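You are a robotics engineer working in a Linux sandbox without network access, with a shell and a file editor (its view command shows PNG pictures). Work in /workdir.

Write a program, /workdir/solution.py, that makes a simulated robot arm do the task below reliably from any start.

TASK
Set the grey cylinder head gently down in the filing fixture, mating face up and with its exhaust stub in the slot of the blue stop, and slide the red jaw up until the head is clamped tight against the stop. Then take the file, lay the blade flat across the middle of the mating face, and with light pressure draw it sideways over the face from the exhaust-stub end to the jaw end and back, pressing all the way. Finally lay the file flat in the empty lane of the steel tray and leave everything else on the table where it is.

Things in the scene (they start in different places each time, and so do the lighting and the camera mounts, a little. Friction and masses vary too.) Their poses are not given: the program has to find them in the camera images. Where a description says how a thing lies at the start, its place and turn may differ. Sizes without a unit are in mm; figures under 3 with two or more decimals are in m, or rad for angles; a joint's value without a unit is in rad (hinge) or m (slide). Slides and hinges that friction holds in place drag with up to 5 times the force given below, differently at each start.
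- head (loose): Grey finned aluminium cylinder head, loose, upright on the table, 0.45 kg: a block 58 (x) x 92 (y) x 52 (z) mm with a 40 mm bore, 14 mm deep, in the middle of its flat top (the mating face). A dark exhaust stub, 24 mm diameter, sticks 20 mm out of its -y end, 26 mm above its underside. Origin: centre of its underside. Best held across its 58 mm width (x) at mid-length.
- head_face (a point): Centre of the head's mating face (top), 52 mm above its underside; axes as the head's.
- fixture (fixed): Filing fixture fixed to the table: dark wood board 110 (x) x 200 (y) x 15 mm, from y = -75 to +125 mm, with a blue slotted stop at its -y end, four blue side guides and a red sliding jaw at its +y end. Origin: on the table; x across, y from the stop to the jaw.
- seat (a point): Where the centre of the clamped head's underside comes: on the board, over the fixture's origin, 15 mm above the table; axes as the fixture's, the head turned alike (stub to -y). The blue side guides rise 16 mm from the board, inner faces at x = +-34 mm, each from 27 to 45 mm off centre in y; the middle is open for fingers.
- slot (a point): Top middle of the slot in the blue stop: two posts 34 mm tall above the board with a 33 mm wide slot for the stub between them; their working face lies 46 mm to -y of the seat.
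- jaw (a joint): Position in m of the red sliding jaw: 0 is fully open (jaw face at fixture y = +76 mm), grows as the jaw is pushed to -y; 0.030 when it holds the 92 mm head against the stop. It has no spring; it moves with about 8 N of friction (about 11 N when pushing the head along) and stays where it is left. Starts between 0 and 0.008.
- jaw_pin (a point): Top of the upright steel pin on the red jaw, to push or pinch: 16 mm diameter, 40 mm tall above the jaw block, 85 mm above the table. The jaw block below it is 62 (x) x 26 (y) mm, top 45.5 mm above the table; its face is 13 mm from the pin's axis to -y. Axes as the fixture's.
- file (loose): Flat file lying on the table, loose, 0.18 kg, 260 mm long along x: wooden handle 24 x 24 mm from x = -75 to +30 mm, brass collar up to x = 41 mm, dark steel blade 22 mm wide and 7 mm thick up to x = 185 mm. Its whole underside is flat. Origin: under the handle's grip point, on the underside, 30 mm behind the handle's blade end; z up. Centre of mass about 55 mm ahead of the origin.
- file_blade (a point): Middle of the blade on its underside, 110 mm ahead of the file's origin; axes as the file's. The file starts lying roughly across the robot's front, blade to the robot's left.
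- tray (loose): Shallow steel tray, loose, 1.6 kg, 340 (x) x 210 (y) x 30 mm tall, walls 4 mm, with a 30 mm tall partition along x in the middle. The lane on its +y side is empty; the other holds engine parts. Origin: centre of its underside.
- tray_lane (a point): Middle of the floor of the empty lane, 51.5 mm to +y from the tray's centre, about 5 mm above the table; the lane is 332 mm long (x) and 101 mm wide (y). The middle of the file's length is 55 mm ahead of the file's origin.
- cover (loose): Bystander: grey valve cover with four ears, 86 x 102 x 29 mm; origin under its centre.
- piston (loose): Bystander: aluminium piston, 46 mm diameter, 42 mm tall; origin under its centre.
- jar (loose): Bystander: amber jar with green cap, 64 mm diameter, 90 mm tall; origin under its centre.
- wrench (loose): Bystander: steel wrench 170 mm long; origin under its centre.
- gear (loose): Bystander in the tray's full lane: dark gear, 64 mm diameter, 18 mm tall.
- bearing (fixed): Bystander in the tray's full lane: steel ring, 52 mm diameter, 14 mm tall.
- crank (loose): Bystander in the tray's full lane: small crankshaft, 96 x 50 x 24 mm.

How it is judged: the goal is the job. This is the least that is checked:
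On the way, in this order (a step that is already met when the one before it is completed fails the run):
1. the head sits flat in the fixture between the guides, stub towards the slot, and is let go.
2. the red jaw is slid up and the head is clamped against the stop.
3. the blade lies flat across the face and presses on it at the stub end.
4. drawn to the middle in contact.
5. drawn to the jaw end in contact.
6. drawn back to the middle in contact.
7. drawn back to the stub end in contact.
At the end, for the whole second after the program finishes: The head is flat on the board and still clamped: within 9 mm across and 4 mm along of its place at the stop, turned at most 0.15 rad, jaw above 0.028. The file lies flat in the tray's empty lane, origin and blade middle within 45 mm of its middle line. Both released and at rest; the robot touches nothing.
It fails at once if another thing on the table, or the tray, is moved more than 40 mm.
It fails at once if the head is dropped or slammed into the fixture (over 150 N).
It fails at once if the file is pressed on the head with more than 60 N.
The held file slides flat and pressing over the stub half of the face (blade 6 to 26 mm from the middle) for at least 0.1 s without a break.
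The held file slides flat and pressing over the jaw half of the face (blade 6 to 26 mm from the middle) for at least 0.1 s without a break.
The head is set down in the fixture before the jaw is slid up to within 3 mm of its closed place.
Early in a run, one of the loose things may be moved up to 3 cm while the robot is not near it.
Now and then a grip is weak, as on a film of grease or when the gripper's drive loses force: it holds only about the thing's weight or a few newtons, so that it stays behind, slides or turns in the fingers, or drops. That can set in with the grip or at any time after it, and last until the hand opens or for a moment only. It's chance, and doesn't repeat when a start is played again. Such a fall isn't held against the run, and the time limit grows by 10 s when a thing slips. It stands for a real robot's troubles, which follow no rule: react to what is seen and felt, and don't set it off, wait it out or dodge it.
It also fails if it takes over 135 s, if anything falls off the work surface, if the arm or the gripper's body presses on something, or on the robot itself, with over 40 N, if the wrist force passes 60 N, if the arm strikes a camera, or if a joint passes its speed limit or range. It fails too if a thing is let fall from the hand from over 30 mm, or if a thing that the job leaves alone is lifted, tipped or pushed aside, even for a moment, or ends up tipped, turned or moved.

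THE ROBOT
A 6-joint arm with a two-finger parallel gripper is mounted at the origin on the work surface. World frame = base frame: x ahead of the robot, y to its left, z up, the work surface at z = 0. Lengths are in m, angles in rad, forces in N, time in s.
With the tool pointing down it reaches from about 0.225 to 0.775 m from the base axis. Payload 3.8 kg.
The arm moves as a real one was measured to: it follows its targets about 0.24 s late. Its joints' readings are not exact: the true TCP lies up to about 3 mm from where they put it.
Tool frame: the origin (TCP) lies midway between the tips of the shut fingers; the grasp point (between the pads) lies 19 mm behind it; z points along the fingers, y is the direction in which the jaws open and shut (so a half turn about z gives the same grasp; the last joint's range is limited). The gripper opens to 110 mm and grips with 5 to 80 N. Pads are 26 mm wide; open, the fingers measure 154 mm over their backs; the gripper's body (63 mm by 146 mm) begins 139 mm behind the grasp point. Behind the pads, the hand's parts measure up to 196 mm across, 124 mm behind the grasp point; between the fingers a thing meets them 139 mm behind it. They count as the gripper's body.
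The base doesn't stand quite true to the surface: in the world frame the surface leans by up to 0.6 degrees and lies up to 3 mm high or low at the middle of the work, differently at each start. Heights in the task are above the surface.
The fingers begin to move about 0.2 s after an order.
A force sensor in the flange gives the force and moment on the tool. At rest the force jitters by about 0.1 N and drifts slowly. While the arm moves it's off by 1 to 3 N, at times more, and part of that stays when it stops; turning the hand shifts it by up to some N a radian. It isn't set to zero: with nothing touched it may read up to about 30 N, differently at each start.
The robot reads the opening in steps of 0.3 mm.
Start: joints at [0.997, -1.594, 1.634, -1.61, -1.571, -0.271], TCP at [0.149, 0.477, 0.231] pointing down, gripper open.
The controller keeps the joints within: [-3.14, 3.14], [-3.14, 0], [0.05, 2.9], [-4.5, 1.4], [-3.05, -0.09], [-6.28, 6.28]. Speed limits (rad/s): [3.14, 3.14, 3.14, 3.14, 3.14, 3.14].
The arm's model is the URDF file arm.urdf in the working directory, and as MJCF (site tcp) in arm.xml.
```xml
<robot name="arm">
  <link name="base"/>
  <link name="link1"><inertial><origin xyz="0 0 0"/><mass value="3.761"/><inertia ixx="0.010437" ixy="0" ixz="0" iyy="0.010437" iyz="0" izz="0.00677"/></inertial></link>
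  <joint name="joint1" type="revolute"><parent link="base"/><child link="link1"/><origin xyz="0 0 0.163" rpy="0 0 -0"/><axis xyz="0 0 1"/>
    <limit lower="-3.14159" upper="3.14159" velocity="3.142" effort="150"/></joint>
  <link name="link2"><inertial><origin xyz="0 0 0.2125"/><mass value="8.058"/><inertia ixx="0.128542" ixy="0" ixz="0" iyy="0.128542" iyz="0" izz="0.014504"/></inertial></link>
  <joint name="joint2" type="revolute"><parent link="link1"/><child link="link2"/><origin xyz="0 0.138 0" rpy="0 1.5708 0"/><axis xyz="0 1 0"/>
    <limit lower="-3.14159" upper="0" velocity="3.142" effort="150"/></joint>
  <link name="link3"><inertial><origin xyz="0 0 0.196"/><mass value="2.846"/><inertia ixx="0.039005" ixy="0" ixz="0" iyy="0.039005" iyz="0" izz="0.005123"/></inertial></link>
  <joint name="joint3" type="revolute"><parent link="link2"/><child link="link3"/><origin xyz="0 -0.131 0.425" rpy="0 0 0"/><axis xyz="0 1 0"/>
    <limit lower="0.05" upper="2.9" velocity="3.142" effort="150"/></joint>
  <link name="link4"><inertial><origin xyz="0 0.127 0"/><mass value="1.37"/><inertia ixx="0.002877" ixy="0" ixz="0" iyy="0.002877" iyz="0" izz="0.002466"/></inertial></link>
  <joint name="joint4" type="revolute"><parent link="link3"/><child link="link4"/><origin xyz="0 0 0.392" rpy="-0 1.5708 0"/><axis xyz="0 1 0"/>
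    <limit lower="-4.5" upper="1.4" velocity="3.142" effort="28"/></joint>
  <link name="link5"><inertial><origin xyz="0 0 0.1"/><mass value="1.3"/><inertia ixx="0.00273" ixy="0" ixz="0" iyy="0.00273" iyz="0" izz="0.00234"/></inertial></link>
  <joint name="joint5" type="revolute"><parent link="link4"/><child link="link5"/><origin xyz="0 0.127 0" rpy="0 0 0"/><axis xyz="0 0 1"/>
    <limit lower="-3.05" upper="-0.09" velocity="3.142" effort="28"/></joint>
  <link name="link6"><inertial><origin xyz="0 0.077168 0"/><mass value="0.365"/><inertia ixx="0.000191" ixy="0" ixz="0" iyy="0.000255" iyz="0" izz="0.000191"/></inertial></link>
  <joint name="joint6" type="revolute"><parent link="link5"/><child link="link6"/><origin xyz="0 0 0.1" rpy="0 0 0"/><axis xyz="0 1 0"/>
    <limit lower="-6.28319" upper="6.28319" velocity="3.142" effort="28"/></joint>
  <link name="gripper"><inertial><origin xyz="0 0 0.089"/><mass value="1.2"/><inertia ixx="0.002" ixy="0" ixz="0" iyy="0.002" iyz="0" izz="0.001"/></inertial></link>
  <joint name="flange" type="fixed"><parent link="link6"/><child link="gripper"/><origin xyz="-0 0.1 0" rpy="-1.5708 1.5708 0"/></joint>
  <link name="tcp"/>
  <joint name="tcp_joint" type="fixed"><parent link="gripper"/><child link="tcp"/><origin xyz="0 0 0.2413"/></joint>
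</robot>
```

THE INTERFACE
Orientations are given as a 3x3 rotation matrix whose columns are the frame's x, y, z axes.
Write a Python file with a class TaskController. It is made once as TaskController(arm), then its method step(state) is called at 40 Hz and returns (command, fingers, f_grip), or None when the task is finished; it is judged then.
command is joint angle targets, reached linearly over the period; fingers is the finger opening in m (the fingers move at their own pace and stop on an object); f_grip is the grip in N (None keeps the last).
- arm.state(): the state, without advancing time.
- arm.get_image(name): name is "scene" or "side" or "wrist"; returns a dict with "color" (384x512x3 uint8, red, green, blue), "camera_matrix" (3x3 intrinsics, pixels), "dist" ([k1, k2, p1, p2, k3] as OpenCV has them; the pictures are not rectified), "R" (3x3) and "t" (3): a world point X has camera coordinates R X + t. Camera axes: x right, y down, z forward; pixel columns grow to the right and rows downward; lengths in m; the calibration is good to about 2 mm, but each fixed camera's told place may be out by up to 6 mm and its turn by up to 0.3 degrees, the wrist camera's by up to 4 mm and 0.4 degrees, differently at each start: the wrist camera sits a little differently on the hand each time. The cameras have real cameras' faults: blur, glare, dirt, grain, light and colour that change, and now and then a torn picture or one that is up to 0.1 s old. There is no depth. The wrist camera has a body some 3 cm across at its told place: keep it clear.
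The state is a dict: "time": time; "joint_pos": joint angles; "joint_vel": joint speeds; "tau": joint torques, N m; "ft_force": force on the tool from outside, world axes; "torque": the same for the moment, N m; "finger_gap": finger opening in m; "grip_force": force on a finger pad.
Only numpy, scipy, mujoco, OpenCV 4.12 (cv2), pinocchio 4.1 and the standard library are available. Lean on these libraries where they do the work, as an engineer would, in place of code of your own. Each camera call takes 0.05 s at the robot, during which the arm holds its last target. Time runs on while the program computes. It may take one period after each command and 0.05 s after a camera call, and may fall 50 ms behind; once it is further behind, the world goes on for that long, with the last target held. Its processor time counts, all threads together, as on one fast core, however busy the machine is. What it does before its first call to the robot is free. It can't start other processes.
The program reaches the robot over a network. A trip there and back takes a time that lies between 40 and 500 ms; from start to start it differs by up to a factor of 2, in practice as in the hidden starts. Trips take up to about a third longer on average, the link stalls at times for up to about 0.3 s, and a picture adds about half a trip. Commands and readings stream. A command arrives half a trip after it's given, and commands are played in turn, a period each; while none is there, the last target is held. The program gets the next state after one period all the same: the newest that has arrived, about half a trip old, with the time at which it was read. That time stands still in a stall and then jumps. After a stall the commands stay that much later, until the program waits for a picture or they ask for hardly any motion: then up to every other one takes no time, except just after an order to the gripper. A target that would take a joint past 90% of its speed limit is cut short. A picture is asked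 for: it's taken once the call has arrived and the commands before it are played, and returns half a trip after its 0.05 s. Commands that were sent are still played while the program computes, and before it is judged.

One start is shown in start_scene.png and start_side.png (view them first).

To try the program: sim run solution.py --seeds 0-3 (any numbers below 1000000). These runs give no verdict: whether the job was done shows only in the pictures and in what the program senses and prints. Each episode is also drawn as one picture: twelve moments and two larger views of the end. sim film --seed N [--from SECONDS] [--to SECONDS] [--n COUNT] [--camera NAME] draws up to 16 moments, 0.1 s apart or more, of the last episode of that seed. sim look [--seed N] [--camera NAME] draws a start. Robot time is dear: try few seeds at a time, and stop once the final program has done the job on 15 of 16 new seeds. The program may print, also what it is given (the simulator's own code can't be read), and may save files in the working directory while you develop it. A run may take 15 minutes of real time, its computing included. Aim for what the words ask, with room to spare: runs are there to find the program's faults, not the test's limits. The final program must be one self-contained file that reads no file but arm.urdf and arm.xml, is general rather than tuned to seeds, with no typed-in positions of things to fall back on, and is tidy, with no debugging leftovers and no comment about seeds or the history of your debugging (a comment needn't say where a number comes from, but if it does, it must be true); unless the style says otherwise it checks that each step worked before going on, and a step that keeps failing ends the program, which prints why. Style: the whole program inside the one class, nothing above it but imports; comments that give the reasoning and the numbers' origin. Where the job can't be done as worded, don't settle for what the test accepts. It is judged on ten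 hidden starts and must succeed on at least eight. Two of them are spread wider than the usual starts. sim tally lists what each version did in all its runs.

```bash
cd /workdir; ls -la; cat arm.xml; sim --help; nproc
```

View /workdir/start_scene.png

View /workdir/start_side.png

```text
total 680
drwxr-xr-x  3 agent agent   4096 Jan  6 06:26 .
drwxr-xr-x 23 root  root    4096 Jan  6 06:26 ..
-rw-r--r--  1 agent agent   2853 Jan  1  1970 arm.urdf
-rw-r--r--  1 agent agent   1907 Jan  1  1970 arm.xml
drwxr-xr-x  2 agent agent   4096 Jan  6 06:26 pics
-rw-r--r--  1 agent agent 447597 Jan  1  1970 start_scene.png
-rw-r--r--  1 agent agent 224406 Jan  1  1970 start_side.png
<mujoco model="arm">
  <compiler angle="radian" eulerseq="XYZ"/>
  <worldbody>
    <body name="link1" pos="0 0 0.163" euler="0 0 -0">
      <joint name="joint1" axis="0 0 1" range="-3.14159 3.14159" armature="2.93"/>
      <inertial pos="0 0 0" mass="3.761" fullinertia="0.010437 0.010437 0.00677 0 0 0"/>
      <body name="link2" pos="0 0.138 0" euler="0 1.5708 0">
        <joint name="joint2" axis="0 1 0" range="-3.14159 0" armature="2.94"/>
        <inertial pos="0 0 0.2125" mass="8.058" fullinertia="0.128542 0.128542 0.014504 0 0 0"/>
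        <body name="link3" pos="0 -0.131 0.425" euler="0 0 0">
          <joint name="joint3" axis="0 1 0" range="0.05 2.9" armature="2.6"/>
          <inertial pos="0 0 0.196" mass="2.846" fullinertia="0.039005 0.039005 0.005123 0 0 0"/>
          <body name="link4" pos="0 0 0.392" euler="-0 1.5708 0">
            <joint name="joint4" axis="0 1 0" range="-4.5 1.4" armature="0.307"/>
            <inertial pos="0 0.127 0" mass="1.37" fullinertia="0.002877 0.002877 0.002466 0 0 0"/>
            <body name="link5" pos="0 0.127 0" euler="0 0 0">
              <joint name="joint5" axis="0 0 1" range="-3.05 -0.09" armature="0.302"/>
              <inertial pos="0 0 0.1" mass="1.3" fullinertia="0.00273 0.00273 0.00234 0 0 0"/>
              <body name="link6" pos="0 0 0.1" euler="0 0 0">
                <joint name="joint6" axis="0 1 0" range="-6.28319 6.28319" armature="0.292"/>
                <inertial pos="0 0.077168 0" mass="0.365" fullinertia="0.000191 0.000255 0.000191 0 0 0"/>
                <body name="gripper" pos="-0 0.1 0" euler="-1.5708 1.5708 0">
                  <inertial pos="0 0 0.089" mass="1.2" diaginertia="0.002 0.002 0.001"/>
                  <site name="tcp" pos="0 0 0.2413"/>
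                </body>
              </body>
            </body>
          </body>
        </body>
      </body>
    </body>
  </worldbody>
</mujoco>usage: sim [-h] {run,look,film,tally} ...

positional arguments:
  {run,look,film,tally}

options:
  -h, --help            show this help message and exit
4
```

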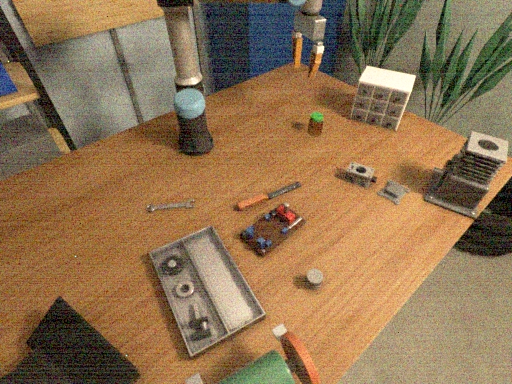

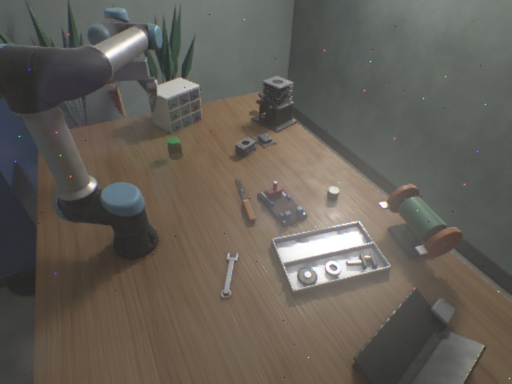

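```bash
cd /workdir; sim run --help; sim look --help; sim film --help; sim tally --help; for s in 0 1 2 3; do sim look --seed $s; done; sim look --seed 0 --camera wrist; ls pics; python -c "import mujoco,cv2,scipy,sys;print(mujoco.__version__,cv2.__version__,scipy.__version__,sys.version)"; python -c "import matplotlib"
```

```text
usage: sim run [-h] [--seeds SEEDS] [--film] program

positional arguments:
  program

options:
  -h, --help     show this help message and exit
  --seeds SEEDS
  --film
usage: sim look [-h] [--seed SEED] [--camera CAMERA]

options:
  -h, --help       show this help message and exit
  --seed SEED
  --camera CAMERA
usage: sim film [-h] [--seed SEED] [--from START] [--to STOP] [--n N]
                [--camera CAMERA]

options:
  -h, --help       show this help message and exit
  --seed SEED
  --from START
  --to STOP
  --n N
  --camera CAMERA
usage: sim tally [-h] [program]

positional arguments:
  program

options:
  -h, --help  show this help message and exit
picture: /workdir/pics/look_1.png
picture: /workdir/pics/look_2.png
picture: /workdir/pics/look_3.png
picture: /workdir/pics/look_4.png
picture: /workdir/pics/look_5.png
look_1.png
look_2.png
look_3.png
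look_4.png
look_5.png
3.10.0 4.12.0 1.16.1 3.13.15 (main, Aug  5 2026, 12:25:43) [GCC 15.3.0]
Traceback (most recent call last):
  File "<string>", line 1, in <module>
    import matplotlib
ModuleNotFoundError: No module named 'matplotlib'
```

View /workdir/pics/look_1.png

View /workdir/pics/look_2.png

View /workdir/pics/look_3.png

View /workdir/pics/look_5.png

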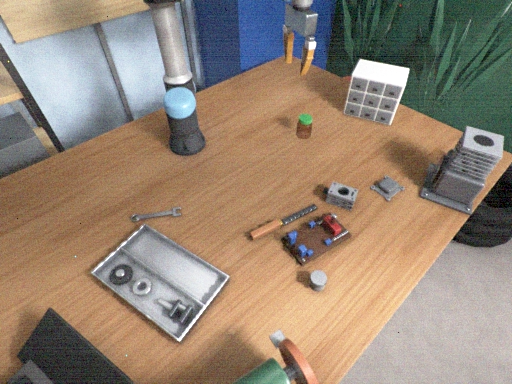

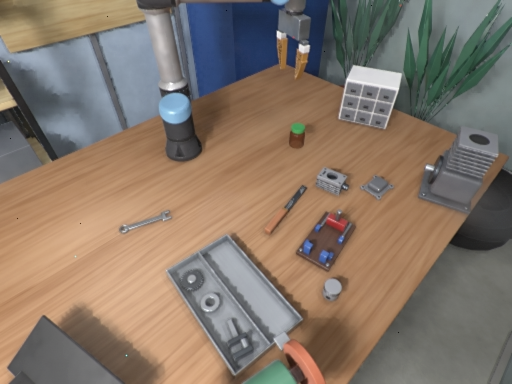

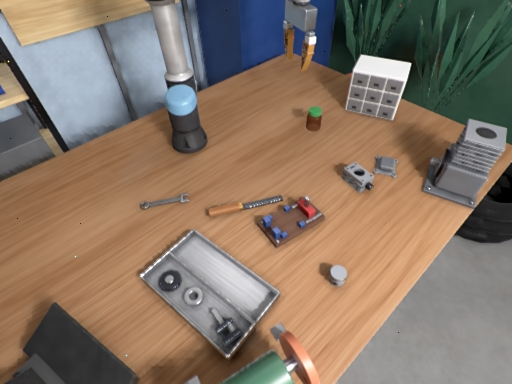

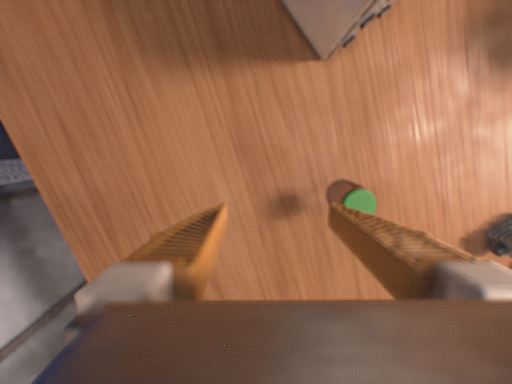

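```bash
cd /workdir; mkdir -p dev data; cat > dev/probe0.py <<'E'
import numpy as np, pickle, time, mujoco
class TaskController:
    def __init__(s, arm):
        s.arm=arm; s.n=0
        s.m=mujoco.MjModel.from_xml_path('arm.xml'); s.d=mujoco.MjData(s.m)
    def step(s, st):
        np.set_printoptions(precision=4,suppress=True)
        s.n+=1
        if s.n==1:
            print(st); s.q=np.array(st['joint_pos'])
            s.d.qpos[:]=s.q; mujoco.mj_kinematics(s.m,s.d)
            p=s.d.site_xpos[0]; R=s.d.site_xmat[0].reshape(3,3); print(p,R)
            out={}
            for c in ['scene','side','wrist']:
                im=s.arm.get_image(c); out[c]=im
                print(c,s.arm.state()['time'],list(im.keys()),im['camera_matrix'],im['dist'],'pos',-im['R'].T@im['t'],im['R'])
            print('in tool',R.T@(-im['R'].T@im['t']-p),R.T@im['R'].T)
            pickle.dump(out,open('data/p0.pkl','wb'))
        print(s.n,round(st['time'],3),st['joint_pos'][0]-s.q[0],st['ft_force'])
        if s.n>45: return None
        q=s.q.copy(); q[0]-=0.005*min(max(s.n-5,0),10)
        return q,0.11,20
E
sim run dev/probe0.py --seeds 0
```

```text
seed 0: ran (4.07 s)
  peaks (forces smoothed over 0.04 s; joint_speed as a share of its limit): {'wrist_N': 0.58, 'joint_speed': 0.05}
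  printed:
    {'time': 0.0, 'joint_pos': array([ 0.9967, -1.5943,  1.6338, -1.6103, -1.5708, -0.2713]), 'joint_vel': array([ 0.0008, -0.0007, -0.0023,  0.    , -0.0021,  0.0004]), 'tau': array([  0.0487, -23.6774, -24.5228,  -2.8584,  -0.012 ,   0.0264]), 'ft_force': array([  3.932 ,   7.4548, -12.4803]), 'torque': array([ 0.3206, -0.0359,  0.0803]), 'grip_force': 0.0, 'finger_gap': 0.110538}
    [0.1491 0.4772 0.2311] [[-0.2982 -0.9545 -0.    ]
     [-0.9545  0.2982 -0.    ]
     [ 0.      0.     -1.    ]]
    scene 0.325 ['color', 'camera_matrix', 'dist', 'R', 't'] [[312.56    0.    259.212]
     [  0.    312.12  193.892]
     [  0.      0.      1.   ]] [-0.0551  0.0623 -0.0006  0.0009 -0.0206] pos [ 0.9641 -0.4964  0.8405] [[ 0.6844  0.7291  0.0058]
     [ 0.5402 -0.5017 -0.6757]
     [-0.4897  0.4656 -0.7372]]
    side 0.8417 ['color', 'camera_matrix', 'dist', 'R', 't'] [[314.832   0.    253.036]
     [  0.    314.448 193.508]
     [  0.      0.      1.   ]] [-0.0525  0.0642  0.0005  0.0004 -0.0226] pos [ 0.023  -0.8241  0.8383] [[ 0.8734 -0.4869  0.0032]
     [-0.309  -0.5594 -0.7692]
     [ 0.3763  0.6708 -0.6391]]
    wrist 1.2833 ['color', 'camera_matrix', 'dist', 'R', 't'] [[214.8107   0.     255.5   ]
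     [  0.     214.8107 191.5   ]
     [  0.       0.       1.    ]] [0. 0. 0. 0. 0.] pos [0.1493 0.551  0.4514] [[ 0.9543 -0.2989  0.    ]
     [-0.292  -0.9323  0.2133]
     [-0.0638 -0.2036 -0.977 ]]
    in tool [-0.0704  0.0218 -0.2203] [[ 0.0008  0.977   0.2133]
     [-1.      0.0007  0.0002]
     [-0.     -0.2133  0.977 ]]
    1 0.0 0.0 [  3.932    7.4548 -12.4803]
    2 1.3 1.2000000000012001e-05 [  4.0955   7.3138 -12.4997]
    3 1.317 0.0 [  3.9562   7.3731 -12.6899]
    4 1.342 0.0 [  4.2387   7.3522 -12.7181]
    5 1.367 0.0 [  3.6767   7.9153 -12.3055]
    6 1.392 0.0 [  3.5165   7.3082 -12.4492]
    7 1.483 1.2000000000012001e-05 [  3.7246   7.401  -12.3622]
    8 1.508 0.0 [  4.2121   7.5816 -12.5791]
    9 1.517 1.2000000000012001e-05 [  3.8065   7.4186 -12.4778]
    10 1.542 1.2000000000012001e-05 [  4.2067   7.3617 -12.5509]
    11 1.567 1.2000000000012001e-05 [  3.9832   7.2987 -12.519 ]
    12 1.592 1.2000000000012001e-05 [  4.0276   7.3265 -12.3679]
    13 1.617 0.0 [  3.8536   7.1488 -12.5253]
    14 1.65 0.0 [  3.9559   7.8019 -12.4127]
    15 1.675 1.2000000000012001e-05 [  3.7979   7.3989 -12.3615]
    16 1.7 1.2000000000012001e-05 [  4.1348   7.2814 -12.603 ]
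    17 1.725 0.0 [  3.8605   7.6041 -12.6189]
    18 1.733 1.2000000000012001e-05 [  3.7908   7.4021 -12.6446]
    19 1.75 0.0 [  4.4769   7.5026 -12.7562]
    20 1.775 1.2000000000012001e-05 [  3.9802   7.8351 -12.125 ]
    21 1.8 -0.00012000000000000899 [  3.8235   7.5255 -12.4987]
    22 1.825 -0.00041999999999997595 [  3.5652   7.5956 -12.2313]
    23 1.842 -0.0008519999999999639 [  3.2348   7.6599 -12.5145]
    24 1.858 -0.0014760000000000328 [  3.3461   7.0565 -12.6992]
    25 1.883 -0.0028679999999999817 [  3.607    7.6544 -12.7094]
    26 1.908 -0.0047399999999999665 [  3.5165   7.4297 -12.6479]
    27 1.933 -0.007079999999999975 [  3.9165   7.9116 -12.3376]
    28 1.983 -0.012935999999999948 [  3.5783   7.406  -12.6616]
    29 2.008 -0.01637999999999995 [  3.7343   7.5018 -12.4765]
    30 2.033 -0.020075999999999983 [  4.2899   8.0854 -12.4834]
    31 2.058 -0.023880000000000012 [  4.145    7.6157 -12.5179]
    32 2.067 -0.02514000000000005 [  4.2697   6.9367 -13.0242]
    33 2.075 -0.026352000000000042 [  4.2051   7.3529 -12.8736]
    34 2.1 -0.02984399999999998 [  4.1152   7.3751 -12.2843]
    35 2.125 -0.03298800000000002 [  3.7756   7.4828 -12.7682]
    36 2.15 -0.035748 [  4.0904   7.9098 -13.1348]
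    37 2.225 -0.041868000000000016 [  3.7103   7.5272 -12.3652]
    38 2.25 -0.04330800000000001 [  4.0649   7.5874 -12.4124]
    39 2.275 -0.04449599999999998 [  4.091    7.9583 -12.4098]
    40 2.283 -0.044843999999999995 [  4.0677   7.619  -12.42  ]
    41 2.283 -0.044843999999999995 [  4.0677   7.619  -12.42  ]
    42 2.308 -0.04578000000000004 [  4.0227   7.8944 -12.3702]
    43 2.333 -0.04653600000000002 [  4.3982   8.1418 -12.6575]
    44 2.358 -0.047184000000000004 [  4.0081   7.8599 -12.953 ]
    45 2.383 -0.04768799999999995 [  3.9725   7.3403 -13.0782]
    46 2.4 -0.04798800000000003 [  4.0265   7.7633 -12.8514]
seed 0 drawn, picture: /workdir/pics/film_1_0.png
1 run
```

```bash
cd /workdir; cat > dev/u.py <<'E'
import numpy as np, cv2, pickle
def proj(im,P):
    P=np.asarray(P,float).reshape(-1,3)
    X=P@im['R'].T+im['t']; x=X[:,0]/X[:,2]; y=X[:,1]/X[:,2]
    k1,k2,p1,p2,k3=im['dist']; r=x*x+y*y; f=1+r*(k1+r*(k2+r*k3)); K=im['camera_matrix']
    u=x*f+2*p1*x*y+p2*(r+2*x*x); v=y*f+p1*(r+2*y*y)+2*p2*x*y
    o=np.c_[K[0,0]*u+K[0,2],K[1,1]*v+K[1,2]]; o[(r>2.5)|(X[:,2]<0)]=-9
    return o
def ortho(im,z,x0=0.1,x1=0.9,y0=-0.6,y1=0.6,res=0.002):
    X,Y=np.meshgrid(np.arange(x0,x1,res),np.arange(y0,y1,res),indexing='ij')
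    uv=proj(im,np.c_[X.ravel(),Y.ravel(),np.full(X.size,z)]).reshape(*X.shape,2).astype('f')
    return cv2.remap(im['color'],uv,None,cv2.INTER_CUBIC)
def save(n,a): cv2.imwrite(n,np.ascontiguousarray(a[...,::-1]) if a.ndim==3 else a)
E
cat > dev/o.py <<'E'
from u import *
d=pickle.load(open('data/p0.pkl','rb'))
save('pics/o.png',np.vstack([ortho(d[c],0.015) for c in ['scene','side']]))
E
python dev/o.py
```

View /workdir/pics/o.png

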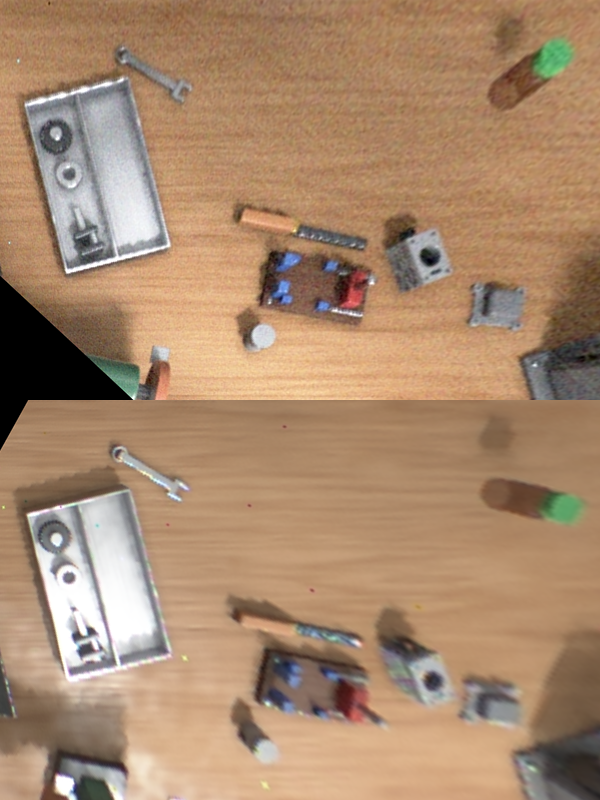

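```bash
cd /workdir; cat > dev/base.py <<'E'
import numpy as np, pickle, mujoco
from scipy.spatial.transform import Rotation
class Base:
    DT=0.025
    def __init__(s, arm):
        s.arm=arm; s.m=mujoco.MjModel.from_xml_path('arm.xml'); s.d=mujoco.MjData(s.m)
        s.gen=None; s.open=0.11; s.grip=20; s.log=[]; s.ims=[]
    def step(s,st):
        s.st=st
        if s.gen is None:
            s.q=np.array(st['joint_pos']); s.p,s.R=s.fk(s.q); s.gen=s.job()
        try: next(s.gen)
        except StopIteration: return None
        s.log.append(np.r_[st['time'],s.p,s.fk(st['joint_pos'])[0],st['ft_force'],st['torque'],st['finger_gap'],st['grip_force']])
        return s.q.copy(),s.open,s.grip
    def fk(s,q):
        s.d.qpos[:]=q; mujoco.mj_kinematics(s.m,s.d)
        return s.d.site_xpos[0].copy(), s.d.site_xmat[0].reshape(3,3).copy()
    def ik(s,p,R,q):
        q=q.copy(); J=np.zeros((6,6))
        for _ in range(20):
            p0,R0=s.fk(q); e=np.r_[p-p0,Rotation.from_matrix(R@R0.T).as_rotvec()]
            if np.abs(e).max()<1e-6: break
            mujoco.mj_comPos(s.m,s.d); mujoco.mj_jacSite(s.m,s.d,J[:3],J[3:],0)
            q+=np.linalg.solve(J.T@J+1e-6*np.eye(6),J.T@e)
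        return q
    def down(s,a): return np.array([[np.cos(a),np.sin(a),0],[np.sin(a),-np.cos(a),0],[0,0,-1]])
    def move(s,p,R,T):
        p0,R0=s.p.copy(),s.R.copy(); w=Rotation.from_matrix(R@R0.T).as_rotvec(); n=int(T/s.DT)
        for i in range(1,n+1):
            u=i/n; u=u**3*(10-15*u+6*u*u)
            s.p=p0+u*(np.array(p)-p0); s.R=Rotation.from_rotvec(u*w).as_matrix()@R0; s.q=s.ik(s.p,s.R,s.q); yield
    def wait(s,T):
        for _ in range(int(T/s.DT)): yield
    def pic(s,c):
        im=s.arm.get_image(c); im['name']=c; im['q']=s.arm.state()['joint_pos']; im['qc']=s.q.copy(); im['time']=s.arm.state()['time']; s.ims.append(im)
E
cat dev/base.py > dev/probe1.py; cat >> dev/probe1.py <<'E'
class TaskController(Base):
    def job(s):
        pi=np.pi
        for p,a,T in [((.5,.2,.27),pi,1.8),((.5,-.2,.27),pi,1.5),((.42,-.4,.15),pi,1.3),((.53,0,.06),pi,1.5),((.53,0,.06),pi/2,1.3),((.55,.0,.12),pi,1.3),((.66,.02,.11),pi,1),((.66,.02,.11),pi*1.5,1.3),((.61,.22,.09),pi*1.5,1.2),((.61,.22,.09),pi,1.3),((.61,.22,.09),pi/2,1.3)]:
            yield from s.move(p,s.down(a),T); yield from s.wait(.6); s.pic('wrist')
        s.open=0
        yield from s.move((.45,.2,.1),s.down(pi),1.3)
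        yield from s.move((.45,.2,.009),s.down(pi),1.3); yield from s.wait(1); s.pic('wrist')
        yield
        f0=np.mean([l[7:10] for l in s.log[-5:]],0)
        while s.st['ft_force'][2]-f0[2]<3 and s.p[2]>-.01:
            s.p[2]-=.002*s.DT; s.q=s.ik(s.p,s.R,s.q); yield
        yield from s.wait(1.5)
        yield from s.move(s.p+[0,0,.02],s.R,1); yield from s.wait(1)
        pickle.dump((s.ims,np.array(s.log)),open('data/p1.pkl','wb'))
E
sim run dev/probe1.py --seeds 0
cat > dev/o.py <<'E'
from u import *
from base import *
np.set_printoptions(precision=4,suppress=True,linewidth=200)
ims,log=pickle.load(open('data/p1.pkl','rb'))
b=Base(None)
for im in ims:
    p,R=b.fk(im['qc']); print(R.T@(-im['R'].T@im['t']-p),(R.T@im['R'].T)[:,2], (b.fk(im['q'])[0]-p)*1e3)
for k in range(3):
  a=[cv2.resize(i['color'],None,fx=1.6,fy=1.6,interpolation=cv2.INTER_CUBIC) for i in ims[4*k:4*k+4]]
  save(f'pics/o{k}.png',np.vstack([np.hstack(a[:2]),np.hstack(a[2:])]))
print(log[-260::4][:,[0,3,6,7,8,9,10,11,12]])
E
python dev/o.py
```

```text
seed 0: ran (38.33 s)
  peaks (forces smoothed over 0.04 s; joint_speed as a share of its limit): {'wrist_N': 14.25, 'joint_speed': 0.66}
seed 0 drawn, picture: /workdir/pics/film_2_0.png
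1 run
[-0.0702  0.022  -0.2203] [ 0.2134 -0.      0.977 ] [-0.0291  0.0229 -0.0055]
[-0.0705  0.022  -0.2203] [0.2134 0.0002 0.977 ] [0.0037 0.0511 0.0004]
[-0.0705  0.0219 -0.2204] [0.2134 0.0002 0.977 ] [0.0083 0.0371 0.0163]
[-0.0704  0.0216 -0.2204] [0.2134 0.0002 0.977 ] [-0.0095 -0.055   0.0182]
[-0.0704  0.0218 -0.2203] [ 0.2133 -0.0001  0.977 ] [-0.0077 -0.0031 -0.0102]
[-0.0705  0.0217 -0.2203] [0.2133 0.0004 0.977 ] [-0.0082  0.0004 -0.0147]
[-0.0703  0.0217 -0.2203] [0.2134 0.0002 0.977 ] [-0.031  -0.0089  0.0091]
[-0.0705  0.0216 -0.2203] [0.2134 0.0006 0.977 ] [0.0043 0.0038 0.0086]
[-0.0702  0.0217 -0.2203] [0.2133 0.0001 0.977 ] [ 0.0149 -0.0559  0.0032]
[-0.0703  0.0222 -0.2203] [ 0.2133 -0.001   0.977 ] [-0.0012  0.0041  0.0044]
[-0.0704  0.022  -0.2203] [ 0.2134 -0.0007  0.977 ] [-0.0032 -0.0008 -0.0044]
[-0.0704  0.0218 -0.2203] [0.2133 0.0002 0.977 ] [-0.0023  0.0071  0.0017]
[[ 29.7417   0.009    0.01    11.0314   0.8138 -12.5474   0.1193  -0.3971   0.0964]
 [ 29.825    0.009    0.0095  10.6253   0.892  -12.1827   0.1156  -0.3988   0.0912]
 [ 29.9167   0.009    0.0092  10.4841   0.8818 -12.4011   0.1274  -0.3843   0.0876]
 [ 30.5333   0.0089   0.009   10.6469   0.6432 -11.9917   0.1204  -0.4005   0.0918]
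 [ 30.6333   0.0087   0.009   10.3738   0.29   -12.2594   0.1161  -0.3924   0.0984]
 [ 30.7417   0.0085   0.009   10.3238   0.7053 -12.2125   0.116   -0.3998   0.0964]
 [ 30.8333   0.0083   0.009   10.7353   0.6701 -12.3996   0.1193  -0.3988   0.1041]
 [ 30.925    0.0081   0.009   10.4707   0.5819 -12.0946   0.1156  -0.3879   0.1038]
 [ 31.       0.0079   0.0089  10.4411   0.3682 -12.1332   0.1314  -0.4045   0.0984]
 [ 31.1      0.0077   0.0088  10.4285   0.6315 -11.8894   0.1163  -0.3922   0.1044]
 [ 31.2167   0.0075   0.0086  10.704    0.4548 -12.1057   0.1232  -0.3941   0.1011]
 [ 31.275    0.0073   0.0085  10.8044   0.6647 -12.6971   0.1157  -0.4043   0.0986]
 [ 31.4333   0.0071   0.0082  10.6692   0.2609 -12.4768   0.1145  -0.4008   0.0942]
 [ 31.5417   0.0069   0.008   10.5883   0.5663 -12.0211   0.1103  -0.3936   0.1046]
 [ 31.6      0.0067   0.0079  10.6382   0.2497 -12.4121   0.1165  -0.403    0.0973]
 [ 31.7333   0.0065   0.0076  10.9126   0.6732 -11.9633   0.1151  -0.4008   0.0959]
 [ 31.8167   0.0063   0.0074  10.87     0.4737 -12.0532   0.1161  -0.3955   0.1008]
 [ 31.8167   0.0061   0.0074  10.87     0.4737 -12.0532   0.1161  -0.3955   0.1008]
 [ 32.0333   0.0059   0.007   10.7033   0.4546 -12.14     0.1127  -0.3984   0.1039]
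 [ 32.0917   0.0057   0.0069  10.7915   0.4411 -12.6245   0.114   -0.3986   0.0948]
 [ 32.1917   0.0055   0.0067  10.4503   0.5038 -12.1532   0.111   -0.3967   0.1015]
 [ 32.2917   0.0053   0.0066  10.6994   0.4243 -12.3264   0.1155  -0.3898   0.0933]
 [ 32.425    0.0051   0.0063  10.8395   0.4923 -12.2101   0.1186  -0.4018   0.1004]
 [ 32.5333   0.0049   0.006   10.7098   0.3793 -12.6279   0.1149  -0.3992   0.0988]
 [ 32.6333   0.0047   0.0058  10.7901  -0.009  -12.4597   0.11    -0.3808   0.1009]
 [ 32.7167   0.0045   0.0056  10.4746   0.3615 -12.3683   0.1095  -0.3886   0.1029]
 [ 32.8417   0.0043   0.0054  10.5768   0.4953 -12.3377   0.1124  -0.3948   0.0915]
 [ 32.925    0.0041   0.0052  10.2033   0.2102 -12.0972   0.1132  -0.3919   0.0926]
 [ 33.025    0.0039   0.005   10.5171   0.5336 -11.9622   0.1094  -0.3722   0.0939]
 [ 33.0917   0.0037   0.0049  10.2951   0.4243 -10.8853   0.0975  -0.2914   0.0965]
 [ 33.1917   0.0036   0.0048   9.991    0.2967  -9.0916   0.0559  -0.1042   0.0929]
 [ 33.3333   0.0036   0.0046   8.4935   0.1429  -6.7224   0.0028   0.2289   0.0991]
 [ 33.4167   0.0036   0.0045   8.1482  -0.18    -4.9832  -0.0447   0.4353   0.1041]
 [ 33.5333   0.0036   0.0044   7.166   -0.35    -2.4843  -0.0968   0.7345   0.1005]
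 [ 33.625    0.0036   0.0043   6.3312   0.2061  -1.0606  -0.1419   0.9524   0.0978]
 [ 33.7333   0.0036   0.0042   6.0199  -0.1887   0.2271  -0.1747   1.1227   0.0977]
 [ 33.8333   0.0036   0.0042   6.0781  -0.4494   0.6038  -0.2      1.2027   0.0941]
 [ 33.8917   0.0036   0.0042   5.8864  -0.5423   1.0489  -0.2045   1.2191   0.1085]
 [ 34.0333   0.0036   0.0041   5.3185  -0.4027   1.0148  -0.216    1.2503   0.0917]
 [ 34.075    0.0036   0.0041   5.6347  -0.4207   1.0378  -0.2154   1.256    0.1001]
 [ 34.225    0.0036   0.0041   5.837   -0.6906   1.2581  -0.2025   1.2531   0.0993]
 [ 34.3167   0.0036   0.0041   5.6973  -0.6655   0.7921  -0.2151   1.2543   0.098 ]
 [ 34.3917   0.0036   0.0041   5.5602  -0.4897   1.3507  -0.2159   1.2611   0.1021]
 [ 34.3917   0.0036   0.0041   5.5602  -0.4897   1.3507  -0.2159   1.2611   0.1021]
 [ 34.6167   0.0036   0.0041   5.759   -0.4265   1.0409  -0.2149   1.2597   0.0974]
 [ 34.7      0.0036   0.0041   5.7988  -0.4632   1.204   -0.2115   1.2569   0.1012]
 [ 34.75     0.0039   0.0041   5.8244  -0.4931   1.0745  -0.2141   1.2545   0.0997]
 [ 34.925    0.0051   0.0041   6.1795  -0.6188   1.2558  -0.2151   1.2543   0.1079]
 [ 35.025    0.0075   0.0041   5.9942  -0.458    1.2368  -0.2108   1.2509   0.1014]
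 [ 35.125    0.0108   0.0041   5.7417  -0.7051   0.8877  -0.2197   1.2534   0.1069]
 [ 35.2083   0.0145   0.0042   5.7954  -0.3261   0.4769  -0.2066   1.1834   0.0933]
 [ 35.2833   0.018    0.0043   6.4635  -0.0009  -2.3333  -0.1483   0.8899   0.1034]
 [ 35.4      0.0209   0.005    9.9187   0.0842 -11.8945   0.0696  -0.2202   0.0973]
 [ 35.5083   0.0227   0.0066  10.4628   0.1899 -12.5068   0.1108  -0.3961   0.0945]
 [ 35.6417   0.0235   0.01    11.1174   0.3845 -12.6699   0.1254  -0.4111   0.097 ]
 [ 35.7417   0.0236   0.0127  10.15     0.2505 -13.355    0.1105  -0.3896   0.0938]
 [ 35.8167   0.0236   0.0149  10.1536   0.5569 -12.9797   0.1099  -0.3675   0.0886]
 [ 35.9333   0.0236   0.0182  10.085    0.4794 -12.5039   0.1086  -0.3881   0.0885]
 [ 36.0333   0.0236   0.0204  10.4438   0.525  -12.1687   0.1107  -0.3952   0.0948]
 [ 36.1333   0.0236   0.022   10.3545   0.2691 -12.4909   0.1261  -0.3897   0.0968]
 [ 36.2333   0.0236   0.0228  10.527    0.5592 -12.8721   0.1163  -0.4017   0.1066]
 [ 36.3333   0.0236   0.0232  10.6515   0.5927 -12.7199   0.131   -0.3935   0.0977]
 [ 36.425    0.0236   0.0234  10.3007   0.4111 -12.7878   0.115   -0.3875   0.0977]
 [ 36.5333   0.0236   0.0235  11.0329   0.5605 -12.9828   0.1146  -0.3919   0.0963]
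 [ 36.6333   0.0236   0.0235  10.4868   0.605  -12.4782   0.1192  -0.3973   0.0997]]
```

View /workdir/pics/o0.png

View /workdir/pics/o1.png

View /workdir/pics/o2.png

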